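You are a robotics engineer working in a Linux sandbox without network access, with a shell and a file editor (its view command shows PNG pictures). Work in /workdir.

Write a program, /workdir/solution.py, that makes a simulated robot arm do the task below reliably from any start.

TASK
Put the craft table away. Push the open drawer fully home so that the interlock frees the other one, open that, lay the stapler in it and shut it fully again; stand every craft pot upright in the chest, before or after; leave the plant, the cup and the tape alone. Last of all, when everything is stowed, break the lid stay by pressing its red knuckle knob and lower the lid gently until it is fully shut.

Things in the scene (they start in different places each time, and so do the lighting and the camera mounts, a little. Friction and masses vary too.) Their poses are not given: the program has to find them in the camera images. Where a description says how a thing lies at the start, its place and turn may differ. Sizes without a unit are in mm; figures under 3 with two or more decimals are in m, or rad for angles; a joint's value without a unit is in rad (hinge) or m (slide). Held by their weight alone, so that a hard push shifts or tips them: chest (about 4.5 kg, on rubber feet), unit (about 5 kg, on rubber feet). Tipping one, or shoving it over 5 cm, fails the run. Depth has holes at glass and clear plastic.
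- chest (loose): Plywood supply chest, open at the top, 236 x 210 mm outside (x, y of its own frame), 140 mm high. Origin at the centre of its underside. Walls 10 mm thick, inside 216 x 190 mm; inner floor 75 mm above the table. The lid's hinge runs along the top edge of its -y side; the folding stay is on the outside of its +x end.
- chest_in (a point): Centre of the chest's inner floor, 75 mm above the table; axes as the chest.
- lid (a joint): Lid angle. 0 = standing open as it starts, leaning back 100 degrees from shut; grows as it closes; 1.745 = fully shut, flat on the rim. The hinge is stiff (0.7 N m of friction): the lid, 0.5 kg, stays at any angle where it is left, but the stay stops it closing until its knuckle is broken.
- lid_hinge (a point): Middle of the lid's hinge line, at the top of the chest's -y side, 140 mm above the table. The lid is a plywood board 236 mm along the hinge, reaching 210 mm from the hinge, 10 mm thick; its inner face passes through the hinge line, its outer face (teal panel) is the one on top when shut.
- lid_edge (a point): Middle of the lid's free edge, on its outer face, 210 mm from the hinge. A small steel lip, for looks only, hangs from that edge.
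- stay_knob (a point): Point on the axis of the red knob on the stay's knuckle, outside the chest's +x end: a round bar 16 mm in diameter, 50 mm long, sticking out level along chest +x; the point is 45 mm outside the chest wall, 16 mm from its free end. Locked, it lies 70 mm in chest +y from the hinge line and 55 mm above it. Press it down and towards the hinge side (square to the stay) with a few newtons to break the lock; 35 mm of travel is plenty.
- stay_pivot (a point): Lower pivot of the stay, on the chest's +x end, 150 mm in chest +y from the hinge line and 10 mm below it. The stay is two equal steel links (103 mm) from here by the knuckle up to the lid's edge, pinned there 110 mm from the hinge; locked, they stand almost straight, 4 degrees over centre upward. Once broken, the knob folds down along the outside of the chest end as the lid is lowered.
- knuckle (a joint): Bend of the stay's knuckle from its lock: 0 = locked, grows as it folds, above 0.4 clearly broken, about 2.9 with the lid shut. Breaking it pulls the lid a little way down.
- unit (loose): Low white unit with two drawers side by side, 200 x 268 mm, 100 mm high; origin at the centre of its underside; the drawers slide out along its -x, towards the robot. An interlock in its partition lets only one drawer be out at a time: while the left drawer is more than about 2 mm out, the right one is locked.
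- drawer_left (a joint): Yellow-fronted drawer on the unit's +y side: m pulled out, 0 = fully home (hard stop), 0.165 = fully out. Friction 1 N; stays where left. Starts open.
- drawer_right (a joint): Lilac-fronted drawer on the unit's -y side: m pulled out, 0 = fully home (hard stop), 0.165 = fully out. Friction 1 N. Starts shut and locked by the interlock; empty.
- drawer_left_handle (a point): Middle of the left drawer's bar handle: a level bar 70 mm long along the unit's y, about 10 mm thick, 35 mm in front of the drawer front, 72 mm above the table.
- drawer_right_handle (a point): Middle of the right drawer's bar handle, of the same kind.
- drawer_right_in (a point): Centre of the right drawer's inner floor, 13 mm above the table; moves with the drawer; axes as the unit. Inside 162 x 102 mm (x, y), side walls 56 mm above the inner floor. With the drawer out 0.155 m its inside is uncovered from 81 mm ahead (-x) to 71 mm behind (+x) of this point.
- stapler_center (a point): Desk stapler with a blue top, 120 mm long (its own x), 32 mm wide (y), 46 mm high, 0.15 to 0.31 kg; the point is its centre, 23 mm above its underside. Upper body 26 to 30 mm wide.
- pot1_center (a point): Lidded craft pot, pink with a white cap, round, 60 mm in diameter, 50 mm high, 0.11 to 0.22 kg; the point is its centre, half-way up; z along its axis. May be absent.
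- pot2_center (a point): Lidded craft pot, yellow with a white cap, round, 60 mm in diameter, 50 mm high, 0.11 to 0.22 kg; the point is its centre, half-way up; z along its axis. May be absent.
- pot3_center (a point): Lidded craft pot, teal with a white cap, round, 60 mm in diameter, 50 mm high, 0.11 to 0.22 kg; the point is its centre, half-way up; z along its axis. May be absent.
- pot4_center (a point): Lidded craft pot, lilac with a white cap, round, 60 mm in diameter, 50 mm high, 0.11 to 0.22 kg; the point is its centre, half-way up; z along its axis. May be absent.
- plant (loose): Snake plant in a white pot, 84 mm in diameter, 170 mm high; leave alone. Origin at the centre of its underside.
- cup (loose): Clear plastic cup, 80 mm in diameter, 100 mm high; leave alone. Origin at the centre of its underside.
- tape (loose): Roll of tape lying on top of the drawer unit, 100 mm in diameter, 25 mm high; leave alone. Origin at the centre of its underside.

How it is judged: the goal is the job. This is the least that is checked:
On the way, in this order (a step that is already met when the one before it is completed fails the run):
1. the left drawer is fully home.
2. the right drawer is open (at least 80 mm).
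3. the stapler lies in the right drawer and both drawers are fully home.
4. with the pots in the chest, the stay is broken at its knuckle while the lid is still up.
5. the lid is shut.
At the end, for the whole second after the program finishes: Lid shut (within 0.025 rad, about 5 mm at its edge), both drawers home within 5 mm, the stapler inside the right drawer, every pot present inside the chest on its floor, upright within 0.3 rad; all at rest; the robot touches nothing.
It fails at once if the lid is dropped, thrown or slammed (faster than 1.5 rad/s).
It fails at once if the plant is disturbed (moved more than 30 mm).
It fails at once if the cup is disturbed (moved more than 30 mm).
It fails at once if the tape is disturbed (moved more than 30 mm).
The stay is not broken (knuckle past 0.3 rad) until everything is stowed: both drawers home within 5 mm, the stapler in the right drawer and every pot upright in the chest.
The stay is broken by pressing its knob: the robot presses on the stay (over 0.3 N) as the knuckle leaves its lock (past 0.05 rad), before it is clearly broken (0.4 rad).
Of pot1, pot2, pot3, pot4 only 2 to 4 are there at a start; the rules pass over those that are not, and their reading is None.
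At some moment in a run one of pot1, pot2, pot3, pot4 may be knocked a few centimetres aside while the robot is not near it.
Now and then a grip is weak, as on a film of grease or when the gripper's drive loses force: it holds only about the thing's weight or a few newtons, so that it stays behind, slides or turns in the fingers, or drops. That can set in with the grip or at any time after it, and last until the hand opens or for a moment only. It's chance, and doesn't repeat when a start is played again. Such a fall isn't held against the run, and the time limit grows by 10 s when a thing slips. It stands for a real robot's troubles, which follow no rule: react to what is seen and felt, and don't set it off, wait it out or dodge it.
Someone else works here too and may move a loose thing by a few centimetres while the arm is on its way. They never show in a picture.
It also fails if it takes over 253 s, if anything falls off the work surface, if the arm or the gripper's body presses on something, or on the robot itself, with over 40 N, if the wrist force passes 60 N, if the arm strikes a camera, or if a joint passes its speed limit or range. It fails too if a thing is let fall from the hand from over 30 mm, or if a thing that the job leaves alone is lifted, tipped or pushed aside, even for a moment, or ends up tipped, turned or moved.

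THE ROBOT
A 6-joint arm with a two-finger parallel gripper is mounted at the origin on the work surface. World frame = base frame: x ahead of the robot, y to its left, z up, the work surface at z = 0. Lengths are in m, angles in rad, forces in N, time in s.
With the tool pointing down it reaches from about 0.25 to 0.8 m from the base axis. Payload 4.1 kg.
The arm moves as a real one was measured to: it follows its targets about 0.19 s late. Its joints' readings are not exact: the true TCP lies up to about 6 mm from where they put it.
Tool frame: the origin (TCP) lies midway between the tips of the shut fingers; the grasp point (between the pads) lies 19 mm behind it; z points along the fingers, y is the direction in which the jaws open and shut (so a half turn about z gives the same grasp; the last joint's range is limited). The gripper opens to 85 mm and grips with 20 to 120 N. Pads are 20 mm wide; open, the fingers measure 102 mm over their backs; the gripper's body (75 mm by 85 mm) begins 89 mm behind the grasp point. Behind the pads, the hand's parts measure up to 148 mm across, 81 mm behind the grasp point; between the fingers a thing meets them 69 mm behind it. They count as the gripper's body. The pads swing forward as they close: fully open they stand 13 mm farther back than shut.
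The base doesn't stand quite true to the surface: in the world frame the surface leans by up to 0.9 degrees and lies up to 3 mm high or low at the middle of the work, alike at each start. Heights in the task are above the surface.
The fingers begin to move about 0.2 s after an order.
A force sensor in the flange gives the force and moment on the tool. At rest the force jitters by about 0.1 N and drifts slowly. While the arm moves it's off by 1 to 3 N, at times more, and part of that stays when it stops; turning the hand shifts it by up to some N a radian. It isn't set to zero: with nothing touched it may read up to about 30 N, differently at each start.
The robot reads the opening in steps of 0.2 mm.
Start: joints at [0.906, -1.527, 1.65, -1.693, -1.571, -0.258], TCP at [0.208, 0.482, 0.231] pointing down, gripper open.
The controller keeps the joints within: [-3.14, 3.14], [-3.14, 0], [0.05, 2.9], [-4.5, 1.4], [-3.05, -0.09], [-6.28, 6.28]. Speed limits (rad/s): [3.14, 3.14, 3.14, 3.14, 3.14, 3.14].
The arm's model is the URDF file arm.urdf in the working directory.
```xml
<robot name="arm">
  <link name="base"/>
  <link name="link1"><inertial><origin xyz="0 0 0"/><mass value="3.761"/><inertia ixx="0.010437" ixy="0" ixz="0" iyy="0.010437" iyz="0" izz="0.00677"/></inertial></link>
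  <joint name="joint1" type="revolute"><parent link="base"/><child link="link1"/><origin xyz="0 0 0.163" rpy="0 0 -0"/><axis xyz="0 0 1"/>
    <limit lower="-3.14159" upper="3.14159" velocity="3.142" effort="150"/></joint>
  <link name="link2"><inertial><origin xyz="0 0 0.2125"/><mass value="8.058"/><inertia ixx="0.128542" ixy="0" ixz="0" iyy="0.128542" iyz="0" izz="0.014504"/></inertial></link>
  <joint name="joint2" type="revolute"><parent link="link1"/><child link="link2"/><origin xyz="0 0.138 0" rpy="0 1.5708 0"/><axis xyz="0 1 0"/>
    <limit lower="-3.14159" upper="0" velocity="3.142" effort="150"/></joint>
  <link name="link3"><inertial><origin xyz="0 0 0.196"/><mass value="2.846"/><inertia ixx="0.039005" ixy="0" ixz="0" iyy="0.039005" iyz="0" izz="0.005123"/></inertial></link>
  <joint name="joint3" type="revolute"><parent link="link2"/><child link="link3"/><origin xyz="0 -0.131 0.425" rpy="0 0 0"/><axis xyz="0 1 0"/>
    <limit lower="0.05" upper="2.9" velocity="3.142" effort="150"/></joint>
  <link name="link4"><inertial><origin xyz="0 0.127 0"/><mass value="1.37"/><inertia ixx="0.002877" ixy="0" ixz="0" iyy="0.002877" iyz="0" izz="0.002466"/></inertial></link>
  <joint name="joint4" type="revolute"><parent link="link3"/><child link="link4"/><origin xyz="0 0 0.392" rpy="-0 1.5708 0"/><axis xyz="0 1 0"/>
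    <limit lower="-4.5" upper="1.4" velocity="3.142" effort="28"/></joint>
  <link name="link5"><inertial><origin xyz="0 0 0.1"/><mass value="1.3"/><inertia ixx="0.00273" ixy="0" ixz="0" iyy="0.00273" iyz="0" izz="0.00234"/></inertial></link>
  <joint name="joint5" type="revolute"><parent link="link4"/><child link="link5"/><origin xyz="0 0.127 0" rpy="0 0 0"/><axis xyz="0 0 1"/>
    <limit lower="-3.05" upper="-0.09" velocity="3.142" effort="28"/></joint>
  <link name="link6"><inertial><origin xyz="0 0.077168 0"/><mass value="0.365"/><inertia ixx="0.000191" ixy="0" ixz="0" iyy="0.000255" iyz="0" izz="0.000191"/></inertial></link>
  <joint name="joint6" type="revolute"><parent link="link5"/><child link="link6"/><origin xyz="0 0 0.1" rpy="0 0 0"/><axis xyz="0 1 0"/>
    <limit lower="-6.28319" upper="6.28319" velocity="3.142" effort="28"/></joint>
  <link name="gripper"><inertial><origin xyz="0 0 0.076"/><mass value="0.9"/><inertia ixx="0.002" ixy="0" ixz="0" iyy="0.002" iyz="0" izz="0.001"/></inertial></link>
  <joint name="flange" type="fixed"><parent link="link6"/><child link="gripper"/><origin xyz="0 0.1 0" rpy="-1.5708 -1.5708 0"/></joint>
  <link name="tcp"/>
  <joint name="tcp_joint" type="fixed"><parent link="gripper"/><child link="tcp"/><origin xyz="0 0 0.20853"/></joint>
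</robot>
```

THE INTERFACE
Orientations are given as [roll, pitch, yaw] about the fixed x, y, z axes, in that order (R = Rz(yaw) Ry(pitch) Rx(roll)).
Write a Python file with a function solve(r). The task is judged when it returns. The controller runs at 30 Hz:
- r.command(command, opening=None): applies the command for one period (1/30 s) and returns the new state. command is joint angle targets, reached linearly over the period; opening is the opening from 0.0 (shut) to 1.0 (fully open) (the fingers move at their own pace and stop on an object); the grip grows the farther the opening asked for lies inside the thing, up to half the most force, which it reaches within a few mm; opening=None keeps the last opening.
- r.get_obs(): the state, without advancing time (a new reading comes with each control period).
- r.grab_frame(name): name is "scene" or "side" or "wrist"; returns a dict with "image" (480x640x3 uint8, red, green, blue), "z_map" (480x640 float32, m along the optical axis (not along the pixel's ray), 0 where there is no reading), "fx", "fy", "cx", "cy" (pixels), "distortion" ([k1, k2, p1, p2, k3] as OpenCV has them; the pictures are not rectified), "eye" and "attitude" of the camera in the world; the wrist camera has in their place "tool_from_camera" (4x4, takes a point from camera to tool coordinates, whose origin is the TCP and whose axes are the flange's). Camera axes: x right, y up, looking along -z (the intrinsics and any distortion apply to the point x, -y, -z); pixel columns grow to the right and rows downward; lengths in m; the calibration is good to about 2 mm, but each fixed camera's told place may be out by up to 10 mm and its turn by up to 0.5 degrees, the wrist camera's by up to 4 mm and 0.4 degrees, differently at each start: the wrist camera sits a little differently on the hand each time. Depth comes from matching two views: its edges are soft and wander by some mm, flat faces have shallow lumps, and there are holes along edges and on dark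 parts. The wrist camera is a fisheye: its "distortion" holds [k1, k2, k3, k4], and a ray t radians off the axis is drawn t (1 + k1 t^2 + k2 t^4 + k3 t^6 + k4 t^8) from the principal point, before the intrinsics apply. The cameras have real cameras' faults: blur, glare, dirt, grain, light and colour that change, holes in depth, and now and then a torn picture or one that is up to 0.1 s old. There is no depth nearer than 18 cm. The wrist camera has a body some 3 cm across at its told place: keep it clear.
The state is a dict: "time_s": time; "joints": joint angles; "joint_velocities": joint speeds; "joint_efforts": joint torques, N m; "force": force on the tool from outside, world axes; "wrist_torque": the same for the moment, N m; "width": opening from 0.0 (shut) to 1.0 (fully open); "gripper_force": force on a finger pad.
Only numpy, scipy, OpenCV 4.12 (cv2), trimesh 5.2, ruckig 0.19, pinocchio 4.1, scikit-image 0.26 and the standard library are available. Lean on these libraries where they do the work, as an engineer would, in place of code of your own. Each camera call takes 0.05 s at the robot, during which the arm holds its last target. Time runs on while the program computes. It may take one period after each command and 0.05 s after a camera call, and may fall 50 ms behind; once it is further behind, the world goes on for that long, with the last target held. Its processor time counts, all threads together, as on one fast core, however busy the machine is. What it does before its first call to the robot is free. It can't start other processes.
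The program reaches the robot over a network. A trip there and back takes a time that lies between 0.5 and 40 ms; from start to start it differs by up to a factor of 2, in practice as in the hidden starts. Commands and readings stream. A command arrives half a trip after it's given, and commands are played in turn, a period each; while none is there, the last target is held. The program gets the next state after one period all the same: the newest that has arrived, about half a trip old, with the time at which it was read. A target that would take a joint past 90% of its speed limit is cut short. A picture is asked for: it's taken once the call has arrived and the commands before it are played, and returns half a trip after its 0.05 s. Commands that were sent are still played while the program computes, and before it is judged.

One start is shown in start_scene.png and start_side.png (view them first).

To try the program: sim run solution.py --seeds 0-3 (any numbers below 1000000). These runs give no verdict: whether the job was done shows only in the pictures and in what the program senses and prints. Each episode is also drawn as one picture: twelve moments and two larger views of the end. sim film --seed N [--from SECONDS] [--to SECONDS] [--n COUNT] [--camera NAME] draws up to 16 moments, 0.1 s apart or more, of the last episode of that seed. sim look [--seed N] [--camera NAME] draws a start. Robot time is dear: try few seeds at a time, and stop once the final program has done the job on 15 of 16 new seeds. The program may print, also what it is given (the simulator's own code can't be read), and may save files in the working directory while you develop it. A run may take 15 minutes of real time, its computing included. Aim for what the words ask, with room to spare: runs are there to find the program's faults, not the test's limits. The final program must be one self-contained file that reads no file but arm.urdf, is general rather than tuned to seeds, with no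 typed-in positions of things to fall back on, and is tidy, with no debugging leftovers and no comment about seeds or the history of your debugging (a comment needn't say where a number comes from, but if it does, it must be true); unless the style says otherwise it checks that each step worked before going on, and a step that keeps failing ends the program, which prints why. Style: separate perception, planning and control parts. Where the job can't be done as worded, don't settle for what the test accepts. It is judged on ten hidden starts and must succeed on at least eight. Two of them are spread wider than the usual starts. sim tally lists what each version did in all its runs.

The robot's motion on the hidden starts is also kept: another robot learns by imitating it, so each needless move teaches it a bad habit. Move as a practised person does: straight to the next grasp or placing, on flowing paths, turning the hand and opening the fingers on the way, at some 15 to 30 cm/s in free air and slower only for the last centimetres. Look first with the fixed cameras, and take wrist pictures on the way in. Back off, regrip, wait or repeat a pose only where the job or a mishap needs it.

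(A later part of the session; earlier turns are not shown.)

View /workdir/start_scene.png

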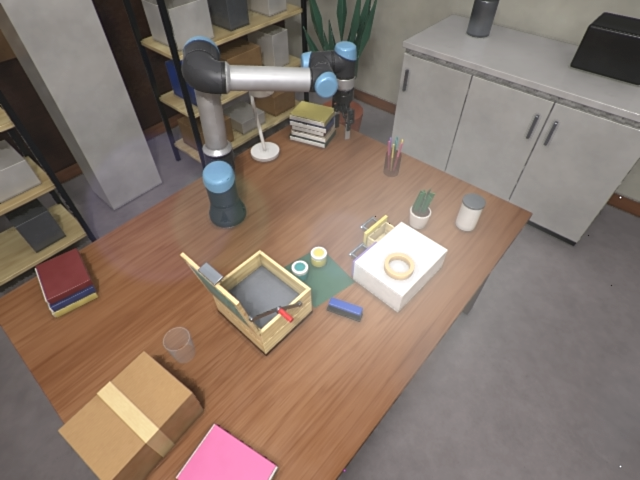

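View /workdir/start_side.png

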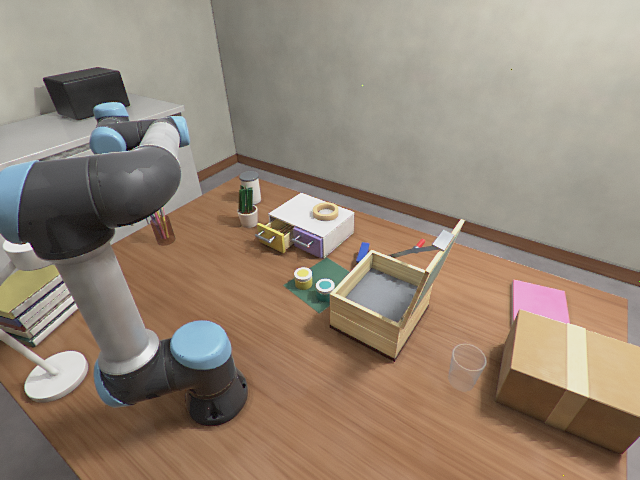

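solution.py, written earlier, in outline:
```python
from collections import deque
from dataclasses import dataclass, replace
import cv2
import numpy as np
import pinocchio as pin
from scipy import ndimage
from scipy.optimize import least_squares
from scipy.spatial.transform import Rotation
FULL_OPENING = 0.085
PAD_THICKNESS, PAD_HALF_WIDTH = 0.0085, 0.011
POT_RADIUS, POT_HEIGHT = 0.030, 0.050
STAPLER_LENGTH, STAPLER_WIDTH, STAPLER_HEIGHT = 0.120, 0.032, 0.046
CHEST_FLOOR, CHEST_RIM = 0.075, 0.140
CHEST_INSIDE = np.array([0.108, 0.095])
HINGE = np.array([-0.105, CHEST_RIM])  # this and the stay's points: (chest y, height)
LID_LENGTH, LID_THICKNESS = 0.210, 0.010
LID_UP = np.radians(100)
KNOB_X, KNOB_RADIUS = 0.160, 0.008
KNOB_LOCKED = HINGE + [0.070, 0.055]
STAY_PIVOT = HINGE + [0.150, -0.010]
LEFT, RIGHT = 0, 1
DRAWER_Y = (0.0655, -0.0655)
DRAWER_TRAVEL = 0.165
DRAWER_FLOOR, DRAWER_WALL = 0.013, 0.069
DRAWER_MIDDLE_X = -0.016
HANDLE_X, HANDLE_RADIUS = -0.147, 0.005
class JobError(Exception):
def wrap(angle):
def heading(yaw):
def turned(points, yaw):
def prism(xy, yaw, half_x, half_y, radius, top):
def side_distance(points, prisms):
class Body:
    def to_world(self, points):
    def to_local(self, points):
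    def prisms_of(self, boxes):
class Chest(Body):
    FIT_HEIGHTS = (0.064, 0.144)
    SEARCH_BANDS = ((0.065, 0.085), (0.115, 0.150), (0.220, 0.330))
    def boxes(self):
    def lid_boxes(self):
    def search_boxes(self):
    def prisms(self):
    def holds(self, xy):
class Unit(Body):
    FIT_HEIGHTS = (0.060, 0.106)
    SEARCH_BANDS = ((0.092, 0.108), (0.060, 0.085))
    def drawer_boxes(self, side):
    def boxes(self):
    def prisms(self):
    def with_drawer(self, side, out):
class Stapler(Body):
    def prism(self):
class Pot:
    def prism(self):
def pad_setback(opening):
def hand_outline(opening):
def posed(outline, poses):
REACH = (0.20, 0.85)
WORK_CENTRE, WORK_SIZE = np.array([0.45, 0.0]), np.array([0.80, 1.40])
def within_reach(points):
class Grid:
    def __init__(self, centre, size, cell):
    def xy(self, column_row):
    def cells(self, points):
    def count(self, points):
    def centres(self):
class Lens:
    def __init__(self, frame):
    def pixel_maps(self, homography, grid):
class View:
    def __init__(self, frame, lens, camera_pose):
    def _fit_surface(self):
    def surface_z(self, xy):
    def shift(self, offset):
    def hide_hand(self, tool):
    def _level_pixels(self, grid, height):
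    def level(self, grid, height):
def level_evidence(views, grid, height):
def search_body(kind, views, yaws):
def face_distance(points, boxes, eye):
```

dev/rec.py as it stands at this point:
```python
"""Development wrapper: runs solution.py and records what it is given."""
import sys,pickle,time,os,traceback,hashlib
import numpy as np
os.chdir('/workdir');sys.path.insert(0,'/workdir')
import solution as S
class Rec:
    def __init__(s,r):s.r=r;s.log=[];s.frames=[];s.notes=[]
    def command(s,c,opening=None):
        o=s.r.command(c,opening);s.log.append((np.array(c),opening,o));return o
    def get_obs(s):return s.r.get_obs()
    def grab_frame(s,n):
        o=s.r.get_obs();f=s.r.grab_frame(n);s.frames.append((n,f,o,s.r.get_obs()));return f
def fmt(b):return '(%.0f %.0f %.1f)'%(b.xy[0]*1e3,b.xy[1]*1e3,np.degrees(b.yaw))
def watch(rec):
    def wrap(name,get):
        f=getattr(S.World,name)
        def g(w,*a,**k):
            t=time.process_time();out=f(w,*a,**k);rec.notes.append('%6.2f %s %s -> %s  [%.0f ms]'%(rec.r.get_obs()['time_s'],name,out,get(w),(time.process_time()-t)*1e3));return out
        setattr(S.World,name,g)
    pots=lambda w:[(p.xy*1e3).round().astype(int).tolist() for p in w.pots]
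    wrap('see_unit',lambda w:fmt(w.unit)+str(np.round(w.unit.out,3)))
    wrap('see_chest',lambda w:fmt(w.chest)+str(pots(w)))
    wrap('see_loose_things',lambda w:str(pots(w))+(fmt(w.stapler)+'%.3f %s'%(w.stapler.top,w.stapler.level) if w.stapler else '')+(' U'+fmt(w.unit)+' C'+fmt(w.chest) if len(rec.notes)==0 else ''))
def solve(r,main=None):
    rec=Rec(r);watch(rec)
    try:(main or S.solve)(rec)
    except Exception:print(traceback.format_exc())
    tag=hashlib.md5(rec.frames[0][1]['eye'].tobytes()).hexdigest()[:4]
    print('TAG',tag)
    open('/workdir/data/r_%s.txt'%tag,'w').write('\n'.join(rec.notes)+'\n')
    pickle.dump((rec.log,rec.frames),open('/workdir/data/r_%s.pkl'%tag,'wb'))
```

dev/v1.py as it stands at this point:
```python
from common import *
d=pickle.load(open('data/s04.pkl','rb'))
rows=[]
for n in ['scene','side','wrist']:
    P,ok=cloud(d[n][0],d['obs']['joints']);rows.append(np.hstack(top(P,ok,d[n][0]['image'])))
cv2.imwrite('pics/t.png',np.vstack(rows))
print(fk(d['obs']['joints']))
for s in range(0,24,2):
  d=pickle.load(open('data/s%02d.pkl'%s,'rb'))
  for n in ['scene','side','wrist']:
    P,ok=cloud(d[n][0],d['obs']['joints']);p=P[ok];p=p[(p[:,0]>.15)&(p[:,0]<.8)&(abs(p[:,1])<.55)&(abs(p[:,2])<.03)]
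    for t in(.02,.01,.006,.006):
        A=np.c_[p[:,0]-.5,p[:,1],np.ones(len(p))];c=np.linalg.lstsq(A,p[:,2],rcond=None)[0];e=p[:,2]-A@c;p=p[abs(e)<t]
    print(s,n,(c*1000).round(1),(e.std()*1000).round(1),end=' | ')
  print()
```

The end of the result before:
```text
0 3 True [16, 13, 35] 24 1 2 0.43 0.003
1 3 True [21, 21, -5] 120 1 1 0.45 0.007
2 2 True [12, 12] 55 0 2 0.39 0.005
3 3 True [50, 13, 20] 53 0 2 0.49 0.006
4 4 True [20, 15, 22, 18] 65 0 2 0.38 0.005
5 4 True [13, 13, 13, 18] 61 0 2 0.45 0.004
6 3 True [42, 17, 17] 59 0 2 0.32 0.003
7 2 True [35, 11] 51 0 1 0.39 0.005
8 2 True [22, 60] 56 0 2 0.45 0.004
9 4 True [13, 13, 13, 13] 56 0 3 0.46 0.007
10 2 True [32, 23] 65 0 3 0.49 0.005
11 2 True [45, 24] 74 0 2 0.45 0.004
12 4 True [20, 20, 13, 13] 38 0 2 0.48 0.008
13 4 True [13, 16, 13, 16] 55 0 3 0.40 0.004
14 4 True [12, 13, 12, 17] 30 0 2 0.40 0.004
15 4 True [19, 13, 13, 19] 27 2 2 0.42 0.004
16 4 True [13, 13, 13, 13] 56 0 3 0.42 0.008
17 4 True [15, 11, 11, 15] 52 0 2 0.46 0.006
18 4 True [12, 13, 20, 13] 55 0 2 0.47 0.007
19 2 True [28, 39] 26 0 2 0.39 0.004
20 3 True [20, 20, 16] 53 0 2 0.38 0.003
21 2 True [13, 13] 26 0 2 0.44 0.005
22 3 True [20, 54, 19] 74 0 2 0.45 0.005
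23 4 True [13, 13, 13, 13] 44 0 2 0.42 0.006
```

```bash
cd /workdir; sim run dev/rec.py --seeds 4; cat data/r_*.txt; python - <<'E'
import sys,pickle;sys.path.insert(0,'/workdir')
from solution import *
class Fake:
    def __init__(s,d):s.d=d
    def get_obs(s):return s.d['obs']
    def grab_frame(s,n):return s.d[n][0]
for s in (0,1,15):
    w=Job(Fake(pickle.load(open('data/s%02d.pkl'%s,'rb')))).world
    print([(p.xy.round(3),w.unit.to_local(p.xy).round(3)) for p in w.pots],np.round(w.clutter,3))
E
```

```text
seed 4: ran (25.8 s, 0.17 s of it while the program computed)
  peaks (forces smoothed over 0.04 s; joint_speed as a share of its limit): {'wrist_N': 22.04, 'joint_speed': 0.51}
  printed:
    home at 0.0035277051105919166
    put at 0.005983269683322849
    home at -0.0015753897675992168
    pot gap 0.014763744547963142
    21.6 s, stow_pot: the way was cut short
    21.7 s, stow_pot: the way was cut short
    pot gap 0.015925738960504532
    24.3 s, stow_pot: the way was cut short
    24.5 s, stow_pot: the way was cut short
    Stopped: stow_pot: the way was cut short
    TAG ca35
seed 4 drawn, picture: /workdir/pics/film_26_4.png
1 run
  0.33 see_loose_things None -> [[534, 12], [450, 12], [554, -72], [454, -84]](672 -50 -177.2)0.048 True U(614 320 -3.6) C(485 -255 -8.2)  [33 ms]
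  1.34 see_unit True -> (620 328 -1.6)[0.115 0.   ]  [28 ms]
  5.19 see_unit True -> (622 325 -2.8)[0. 0.]  [24 ms]
  7.97 see_unit True -> (622 326 -2.3)[0.    0.155]  [22 ms]
 10.23 see_loose_things None -> [[534, 12], [450, 12], [554, -72], [454, -84]](681 -46 -175.7)0.046 True  [21 ms]
 13.45 see_unit True -> (622 325 -2.1)[0.001 0.155]  [24 ms]
 16.20 see_unit True -> (623 327 -2.3)[0.001 0.156]  [26 ms]
 20.32 see_loose_things None -> [[552, 20], [462, 20], [562, -62], [456, -74]]  [12 ms]
 23.00 see_loose_things None -> [[548, 18], [560, -62], [456, -86], [464, -22]]  [12 ms]
[(array([0.494, 0.056]), array([-0.191, -0.25 ])), (array([0.498, 0.152]), array([-0.181, -0.155])), (array([0.57 , 0.052]), array([-0.115, -0.258]))] [[ 0.468 -0.638  0.094  0.106  0.072  0.01   0.169]
 [ 0.589  0.533  0.728  0.028  0.031  0.01   0.193]]
[(array([ 0.446, -0.016]), array([-0.19 , -0.384])), (array([0.43 , 0.068]), array([-0.206, -0.3  ])), (array([0.522, 0.396]), array([-0.114,  0.028]))] [[ 0.472 -0.641  0.094  0.106  0.068  0.01   0.168]]
[(array([0.554, 0.06 ]), array([-0.177, -0.162])), (array([0.442, 0.084]), array([-0.286, -0.126])), (array([ 0.446, -0.008]), array([-0.291, -0.218])), (array([ 0.542, -0.008]), array([-0.196, -0.228]))] [[ 0.474 -0.637  0.035  0.104  0.073  0.01   0.169]
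 [ 0.488  0.491  0.128  0.028  0.032  0.01   0.191]]
```

```bash
cd /workdir; cat > dev/tr.py <<'E'
import sys,pickle;sys.path.insert(0,'/workdir')
from solution import *
log,fr=pickle.load(open('data/r_%s.pkl'%sys.argv[1],'rb'))
np.set_printoptions(suppress=True,linewidth=200)
a=[float(x) for x in sys.argv[2:]];f0=log[0][2]['force']
for t0,t1 in zip(a[::2],a[1::2]):
  for q,op,o in log:
    if t0<=o['time_s']<=t1:print('%.2f'%o['time_s'],(KINEMATICS.tool(q)[:3,3]*1e3).round(1),(KINEMATICS.tool(o['joints'])[:3,3]*1e3).round(1),'%.1f %.1f g%.1f'%(op*85,o['width']*85,o['gripper_force']),(o['force']-f0).round(1))
  print()
E
cat > dev/fr.py <<'E'
import sys,pickle,cv2,numpy as np
log,fr=pickle.load(open('data/r_%s.pkl'%sys.argv[1],'rb'))
t0,t1=(float(x) for x in sys.argv[2:4]);ims=[]
for n,f,o,_ in fr:
    if t0<=o['time_s']<=t1:
        im=f['image'][...,::-1].copy();cv2.putText(im,'%.2f'%o['time_s'],(5,25),0,.8,(0,255,255),2)
        if len(sys.argv)>4:
            z=cv2.applyColorMap(np.clip((f['z_map']-.15)/(.25 if n=='wrist' else 1.5)*255,0,255).astype(np.uint8),cv2.COLORMAP_TURBO);z[f['z_map']==0]=0;im=np.vstack([im,z])
        ims.append(im)
c=3 if len(ims)<=9 else 4
while len(ims)%c and len(ims)>c:ims.append(ims[0]*0)
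im=np.vstack([np.hstack(ims[i:i+c]) for i in range(0,len(ims),c)])
cv2.imwrite('pics/t.png',im if c==3 else cv2.resize(im,None,fx=.75,fy=.75,interpolation=cv2.INTER_AREA))
E
python dev/tr.py ca35 3.3 4.6 13.9 15.2 20.3 22; python dev/fr.py ca35 1 30
```

View /workdir/pics/t.png

```text
3.31 [460.8 398.4  66.7] [457.9 398.4  66.6] 0.0 -0.0 g0.5 [ 0.3 -1.4  1.1]
3.34 [461.3 398.4  66.7] [458.5 398.4  66.6] 0.0 -0.0 g0.5 [ 0.8 -1.5  1.4]
3.38 [461.8 398.3  66.7] [459.  398.3  66.6] 0.0 -0.0 g0.5 [ 0.9 -0.7  0.9]
3.41 [462.3 398.3  66.7] [459.5 398.3  66.6] 0.0 -0.0 g0.5 [ 1.1 -1.1  0.9]
3.44 [462.8 398.3  66.6] [460.  398.3  66.6] 0.0 -0.0 g0.5 [ 1.4 -1.7  0.6]
3.48 [463.3 398.3  66.6] [460.5 398.3  66.6] 0.0 -0.0 g0.5 [ 0.9 -1.4  0.5]
3.51 [463.8 398.3  66.6] [461.  398.3  66.6] 0.0 -0.0 g0.5 [ 0.8 -1.   0.9]
3.54 [464.3 398.3  66.6] [461.5 398.3  66.6] 0.0 -0.0 g0.5 [ 0.7 -0.9  0.4]
3.58 [464.8 398.3  66.6] [462.  398.3  66.6] 0.0 -0.0 g0.5 [ 0.8 -1.4  0.8]
3.61 [465.3 398.2  66.6] [462.6 398.2  66.6] 0.0 -0.0 g0.5 [ 0.7 -0.7  0.6]
3.64 [465.8 398.2  66.6] [463.1 398.2  66.6] 0.0 -0.0 g0.5 [ 1.2 -0.3  0.1]
3.67 [466.3 398.2  66.6] [463.6 398.2  66.6] 0.0 -0.0 g0.5 [ 0.6 -0.8  0.1]
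3.71 [466.8 398.2  66.6] [464.1 398.2  66.6] 0.0 -0.0 g0.5 [ 0.4 -0.9  0.7]
3.74 [467.3 398.2  66.6] [464.6 398.2  66.6] 0.0 -0.0 g0.5 [ 0.3 -1.   0.5]
3.77 [467.9 398.2  66.6] [465.  398.2  66.6] 0.0 -0.0 g2.0 [-3.  -1.2  1.9]
3.81 [468.4 398.2  66.6] [465.3 398.2  66.5] 0.0 -0.0 g3.6 [-6.1 -2.   3.5]
3.84 [465.3 398.1  66.5] [465.5 398.2  66.4] 0.0 -0.0 g5.1 [-9.4 -2.1  5.5]
3.88 [464.3 398.2  66.5] [465.6 398.2  66.4] 0.0 -0.0 g6.3 [-11.2  -2.    6.6]
3.91 [463.3 398.2  66.5] [465.5 398.2  66.4] 0.0 -0.0 g5.5 [-9.5 -2.2  6. ]
3.94 [461.3 398.3  66.8] [465.3 398.2  66.4] 0.0 -0.0 g4.0 [-6.6 -2.   4.8]
3.98 [458.5 398.4  67.6] [465.  398.2  66.5] 0.0 -0.0 g2.0 [-2.6 -1.5  2.9]
4.01 [455.6 398.5  69.6] [464.4 398.2  66.6] 0.0 -0.0 g0.0 [ 1.8 -0.3 -0.4]
4.04 [453.8 398.6  72.8] [463.3 398.2  66.8] 0.0 -0.0 g0.0 [ 1.7 -0.5 -1. ]
4.08 [453.  398.6  76.3] [461.8 398.2  67.2] 0.0 0.0 g0.0 [ 1.5 -0.2 -1.1]
4.11 [452.6 398.6  79.9] [460.  398.3  68.2] 0.0 0.0 g0.0 [ 1.3 -0.8 -1. ]
4.14 [452.3 398.6  83.5] [458.3 398.4  69.8] 0.0 0.0 g0.0 [ 1.7 -0.8 -0.9]
4.17 [452.  398.6  87.1] [456.8 398.4  71.8] 0.0 0.0 g0.0 [ 0.7 -1.7 -0.8]
4.21 [451.7 398.6  90.7] [455.6 398.5  74.3] 0.0 0.0 g0.0 [ 2.1 -0.6 -1. ]
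4.24 [451.8 398.4  94.8] [454.7 398.5  77.1] 0.0 0.0 g0.0 [ 1.8 -1.4 -1.5]
4.28 [451.9 397.7  99.8] [453.9 398.6  80.2] 0.0 0.0 g0.0 [ 1.4 -0.4 -1.6]
4.31 [452.1 396.2 105.5] [453.4 398.6  83.5] 0.0 0.0 g0.0 [ 1.  -1.1 -1. ]
4.34 [452.5 393.5 111.7] [452.9 398.4  87.1] 0.0 0.0 g0.0 [ 1.6 -0.2 -1.8]
4.38 [453.1 389.6 118.2] [452.7 397.9  91.1] 0.0 0.0 g0.0 [ 1.1  0.2 -1.3]
4.41 [453.9 384.3 124.5] [452.6 397.1  95.6] 0.0 0.0 g0.0 [ 0.8  0.2 -0.6]
4.44 [454.9 377.7 130.8] [452.6 395.7 100.6] 30.0 0.0 g0.0 [ 1.6  0.  -1.3]
4.47 [456.  370.  136.5] [452.9 393.5 105.9] 30.0 0.0 g0.0 [ 1.   0.9 -1.2]
4.51 [457.3 361.9 141.6] [453.4 390.3 111.5] 30.0 0.0 g0.0 [ 2.1  1.2 -1.1]
4.54 [458.5 353.4 146.1] [454.  386.2 117.3] 30.0 0.0 g0.0 [ 1.4  1.9 -1.5]
4.58 [459.9 344.7 150.1] [454.9 381.  123. ] 30.0 0.0 g0.0 [ 1.4  2.2 -0.3]

13.92 [444.1 265.7  93.9] [444.  265.9 113. ] 13.0 26.6 g66.8 [ 0.9  4.9 -2.6]
13.95 [444.1 265.7  90.2] [444.  265.8 109.4] 13.0 26.6 g66.8 [ 0.2  4.9 -2.8]
13.98 [444.1 265.7  86.6] [444.  265.8 105.7] 13.0 26.6 g66.8 [ 0.3  5.5 -1.7]
14.02 [444.1 265.7  82.9] [444.  265.7 102.1] 13.0 26.6 g66.8 [ 0.   4.9 -1.1]
14.05 [444.1 265.7  79.2] [444.1 265.7  98.4] 13.0 26.6 g66.8 [ 0.3  5.3 -2.4]
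14.08 [444.1 265.7  75.5] [444.1 265.7  94.7] 13.0 26.6 g66.8 [ 1.3  5.8 -2.7]
14.12 [444.1 265.7  71.9] [444.1 265.7  91.1] 13.0 26.6 g66.8 [ 0.9  5.5 -3. ]
14.15 [444.1 265.7  68.2] [444.1 265.7  87.4] 13.0 26.6 g66.8 [ 0.9  5.3 -2.5]
14.18 [444.1 265.7  64.5] [444.1 265.7  83.7] 13.0 26.6 g66.8 [ 0.5  5.1 -2.6]
14.22 [444.1 265.7  60.8] [444.1 265.7  80. ] 13.0 26.6 g66.8 [ 0.4  5.4 -3.1]
14.25 [444.1 265.7  57.2] [444.1 265.7  76.4] 13.0 26.6 g66.8 [ 0.9  4.8 -3.3]
14.28 [444.1 265.7  53.5] [444.  265.7  72.7] 13.0 26.6 g66.8 [ 0.   4.3 -3.1]
14.32 [444.1 265.7  49.8] [444.1 265.7  69. ] 13.0 26.6 g66.8 [ 0.4  5.3 -3.1]
14.35 [444.1 265.7  46.3] [444.  265.7  65.4] 13.0 26.6 g66.8 [-0.1  5.2 -2.7]
14.38 [444.1 265.7  43.4] [444.  265.7  61.7] 13.0 26.6 g66.8 [ 0.   5.1 -2. ]
14.42 [444.1 265.7  41.6] [444.  265.7  58. ] 13.0 26.6 g66.8 [ 1.4  5.1 -2.8]
14.45 [444.1 265.7  40.2] [444.  265.6  54.5] 13.0 26.6 g66.8 [ 0.8  3.9 -2.4]
14.48 [444.1 265.7  39.5] [443.9 265.6  51.3] 13.0 26.6 g66.8 [ 1.   5.  -2.4]
14.52 [444.1 265.7  38.9] [443.9 265.6  48.4] 13.0 26.6 g66.8 [ 0.2  4.8 -2.3]
14.55 [444.1 265.7  38.2] [443.8 265.6  46. ] 13.0 26.6 g66.8 [ 0.5  5.  -2.7]
14.58 [444.1 265.7  37.5] [443.8 265.6  44.1] 13.0 26.6 g66.8 [ 0.6  4.7 -2.2]
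14.62 [444.1 265.7  36.8] [443.8 265.6  42.5] 13.0 26.6 g66.8 [ 0.5  5.  -2. ]
14.65 [444.1 265.7  36.2] [443.9 265.6  41.2] 13.0 26.6 g67.4 [-1.5  5.1  2.7]
14.68 [443.9 265.6  41.2] [444.4 265.6  40.5] 13.0 26.6 g69.5 [-0.9  1.  21.9]
14.72 [443.9 265.6  41.2] [445.2 265.6  40.4] 38.6 26.6 g69.8 [ 0.1 -0.2 24.4]
14.75 [443.9 265.6  41.2] [445.3 265.6  40.5] 38.6 26.6 g69.1 [ 0.5  0.6 18.3]
14.78 [443.9 265.6  41.2] [445.2 265.6  40.7] 38.6 26.6 g68.4 [ 1.4  1.7 11.6]
14.82 [443.9 265.6  41.2] [445.  265.6  40.9] 38.6 26.6 g68.0 [1.4 2.7 7.7]
14.85 [443.9 265.6  41.2] [444.7 265.6  41. ] 38.6 26.6 g67.7 [1.1 3.1 5.3]
14.88 [443.9 265.6  41.2] [444.5 265.6  41. ] 38.6 26.6 g67.5 [1.6 4.4 2.8]
14.92 [443.9 265.6  41.2] [444.3 265.6  41. ] 38.6 30.0 g0.6 [ 1.   4.5 -0.3]
14.95 [443.8 265.6  42.2] [444.  265.6  40.9] 38.6 34.9 g0.0 [ 0.5  4.5 -0. ]
14.98 [443.8 265.6  43.1] [443.9 265.6  41. ] 38.6 38.1 g0.0 [ 1.   4.4 -0.2]
15.02 [443.7 265.6  45.3] [443.9 265.6  41.2] 38.6 38.6 g0.0 [ 0.5  4.  -0.5]
15.05 [443.4 265.6  48.4] [443.8 265.6  41.6] 38.6 38.6 g0.0 [ 0.9  3.7 -0.8]
15.08 [442.8 265.7  52.4] [443.7 265.6  42.3] 38.6 38.6 g0.0 [ 0.6  3.9 -0.8]
15.12 [441.7 265.7  57.2] [443.6 265.6  43.4] 38.6 38.6 g0.0 [ 0.7  4.8 -1.1]
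15.15 [439.9 265.8  62.8] [443.4 265.6  45.2] 38.6 38.6 g0.0 [ 0.7  4.6 -1.8]
15.18 [437.4 265.9  69. ] [443.  265.6  47.6] 38.6 38.6 g0.0 [ 0.3  4.5 -2. ]

20.35 [450.3  12.2  88.2] [450.3  15.3 105.7] 78.0 77.9 g0.0 [-0.3  4.9 -0.1]
20.38 [451.   12.7  84.7] [450.2  14.3 101.9] 78.0 77.9 g0.0 [ 0.7  5.2 -0.5]
20.42 [452.2  13.5  81.3] [450.2  13.7  98.5] 78.0 77.9 g0.0 [ 0.7  4.7 -0.1]
20.45 [453.7  14.5  78.2] [450.4  13.3  95.2] 78.0 77.9 g0.0 [0.8 5.2 0.9]
20.48 [455.5  15.6  75.2] [450.8  13.2  92. ] 78.0 77.9 g0.0 [0.  4.2 1.1]
20.52 [457.3  16.8  72.3] [451.4  13.4  88.8] 78.0 77.9 g0.0 [-0.1  4.5  0.5]
20.55 [458.7  17.8  69.1] [452.2  13.7  85.6] 78.0 77.9 g0.0 [0.3 3.4 0.5]
20.58 [459.8  18.5  65.7] [453.3  14.3  82.5] 78.0 77.9 g0.0 [-0.2  3.6  0.1]
20.62 [460.6  19.1  62.1] [454.5  15.   79.4] 78.0 77.9 g0.0 [0.3 4.4 0.5]
20.65 [461.2  19.5  58.6] [455.8  15.8  76.3] 78.0 77.9 g0.0 [0.2 5.2 0.2]
20.68 [461.6  19.7  54.9] [457.   16.5  73. ] 78.0 77.9 g0.0 [-0.4  4.6  0.8]
20.72 [461.9  19.9  51.3] [458.1  17.2  69.7] 78.0 77.9 g0.0 [0.2 4.1 0.5]
20.75 [462.   20.   47.7] [459.   17.8  66.3] 78.0 77.9 g0.0 [0.2 4.7 0.1]
20.78 [462.  20.  44.] [459.8  18.4  62.9] 78.0 77.9 g0.0 [0.1 4.5 0.3]
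20.82 [462.   20.   40.4] [460.4  18.8  59.3] 78.0 77.9 g0.0 [0.  4.3 0.8]
20.85 [462.   20.   36.7] [460.9  19.1  55.8] 78.0 77.9 g0.0 [0.1 4.1 0.7]
20.88 [462.   20.   33.1] [461.3  19.3  52.2] 78.0 77.9 g0.0 [-0.   5.1  0.3]
20.92 [462.   20.   29.4] [461.5  19.5  48.6] 78.0 77.9 g0.0 [-0.8  4.6 -0.4]
20.95 [462.   20.   25.8] [461.7  19.6  45. ] 78.0 77.9 g0.0 [-0.5  5.2  0.2]
20.98 [462.   20.   22.7] [461.9  19.7  41.4] 78.0 77.9 g0.0 [0.5 5.  0.2]
21.02 [462.   20.   20.7] [462.   19.8  37.7] 78.0 77.9 g0.0 [-0.1  4.9 -0.2]
21.05 [462.   20.   19.7] [462.   19.9  34.2] 78.0 77.9 g0.0 [-0.   4.6 -0.3]
21.08 [462.   20.   18.8] [462.   19.9  30.9] 78.0 77.9 g0.0 [-0.3  5.4 -0.1]
21.12 [462.   20.   18.8] [461.9  19.9  28.1] 44.0 77.9 g0.0 [-0.1  5.  -0.3]
21.15 [462.   20.   18.8] [461.9  20.   25.7] 44.0 77.9 g0.0 [-0.3  4.9  0.7]
21.18 [462.   20.   18.8] [461.9  20.   23.8] 44.0 77.9 g0.0 [0.3 4.9 0.2]
21.22 [462.   20.   18.8] [461.9  20.   22.3] 44.0 77.9 g0.0 [0.6 4.5 0. ]
21.25 [462.   20.   18.8] [461.9  20.   21.4] 44.0 77.9 g0.0 [0.2 4.7 0.6]
21.28 [462.   20.   18.8] [461.9  20.   20.6] 44.0 77.9 g0.0 [ 0.2  5.2 -0. ]
21.32 [462.   20.   18.8] [461.9  20.   20. ] 44.0 74.5 g0.0 [0.3 4.7 0.5]
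21.35 [462.   20.   18.8] [461.9  20.   19.6] 44.0 69.6 g0.0 [ 0.4  4.7 -0.1]
21.38 [462.   20.   18.8] [461.9  20.   19.4] 44.0 64.7 g0.0 [0.4 5.  0.1]
21.42 [462.   20.   18.8] [462.   19.9  19.2] 44.0 59.7 g0.6 [-0.   5.1  0.4]
21.45 [462.   20.   18.8] [462.6  19.9  19.8] 44.0 56.5 g60.3 [-0.4  5.4 23.2]
21.48 [462.   20.   18.8] [462.8  19.8  19.9] 44.0 56.5 g60.6 [-4.2  6.1 20.9]
21.52 [462.   20.   19.7] [462.8  19.8  19.9] 44.0 56.5 g60.6 [-5.   5.9 22.4]
21.55 [462.8  19.8  19.9] [462.8  19.8  19.9] 44.0 56.5 g60.5 [-4.2  5.9 20.6]
21.58 [462.8  19.8  20.8] [462.8  19.9  20. ] 44.0 56.5 g60.4 [-2.9  5.9 15.5]
21.62 [462.8  19.8  21.8] [462.8  19.9  20. ] 44.0 56.3 g61.3 [-1.2  5.7 10.7]
21.65 [462.8  19.8  23.9] [462.8  19.9  20.1] 44.0 56.3 g62.9 [0.8 5.6 3.3]
21.68 [462.8  19.7  27. ] [462.6  19.9  20.3] 44.0 56.3 g63.9 [ 0.1  5.9 -1.9]
21.72 [462.6  19.9  20.3] [462.4  19.9  20.8] 44.0 56.3 g63.9 [ 0.   5.5 -2.7]
21.75 [462.6  19.8  21.3] [462.4  19.9  21.6] 44.0 56.3 g61.6 [-0.3  5.7 -1.1]
21.78 [462.6  19.8  22.2] [462.6  19.8  22. ] 44.0 56.3 g61.5 [ 0.3  5.1 -1.3]
21.82 [462.6  19.8  24.3] [462.6  19.8  22. ] 44.0 58.0 g21.3 [ 0.1  5.1 -1. ]
21.85 [462.6  19.7  27.4] [462.5  19.8  22. ] 44.0 58.3 g15.8 [-0.3  5.4 -0.9]
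21.88 [462.6  19.4  31.3] [462.5  19.9  22.3] 44.0 58.3 g15.7 [-0.2  4.8 -1.3]
21.92 [462.6  19.   36.1] [462.5  19.8  23.3] 44.0 55.8 g66.4 [1.5 5.  1.4]
21.95 [462.5  18.2  41.6] [462.5  19.7  24.9] 44.0 55.8 g65.9 [-0.2  4.9 -2.5]
21.98 [462.4  17.1  47.9] [462.3  19.6  26.9] 44.0 55.8 g65.9 [ 0.4  5.7 -2.6]
```

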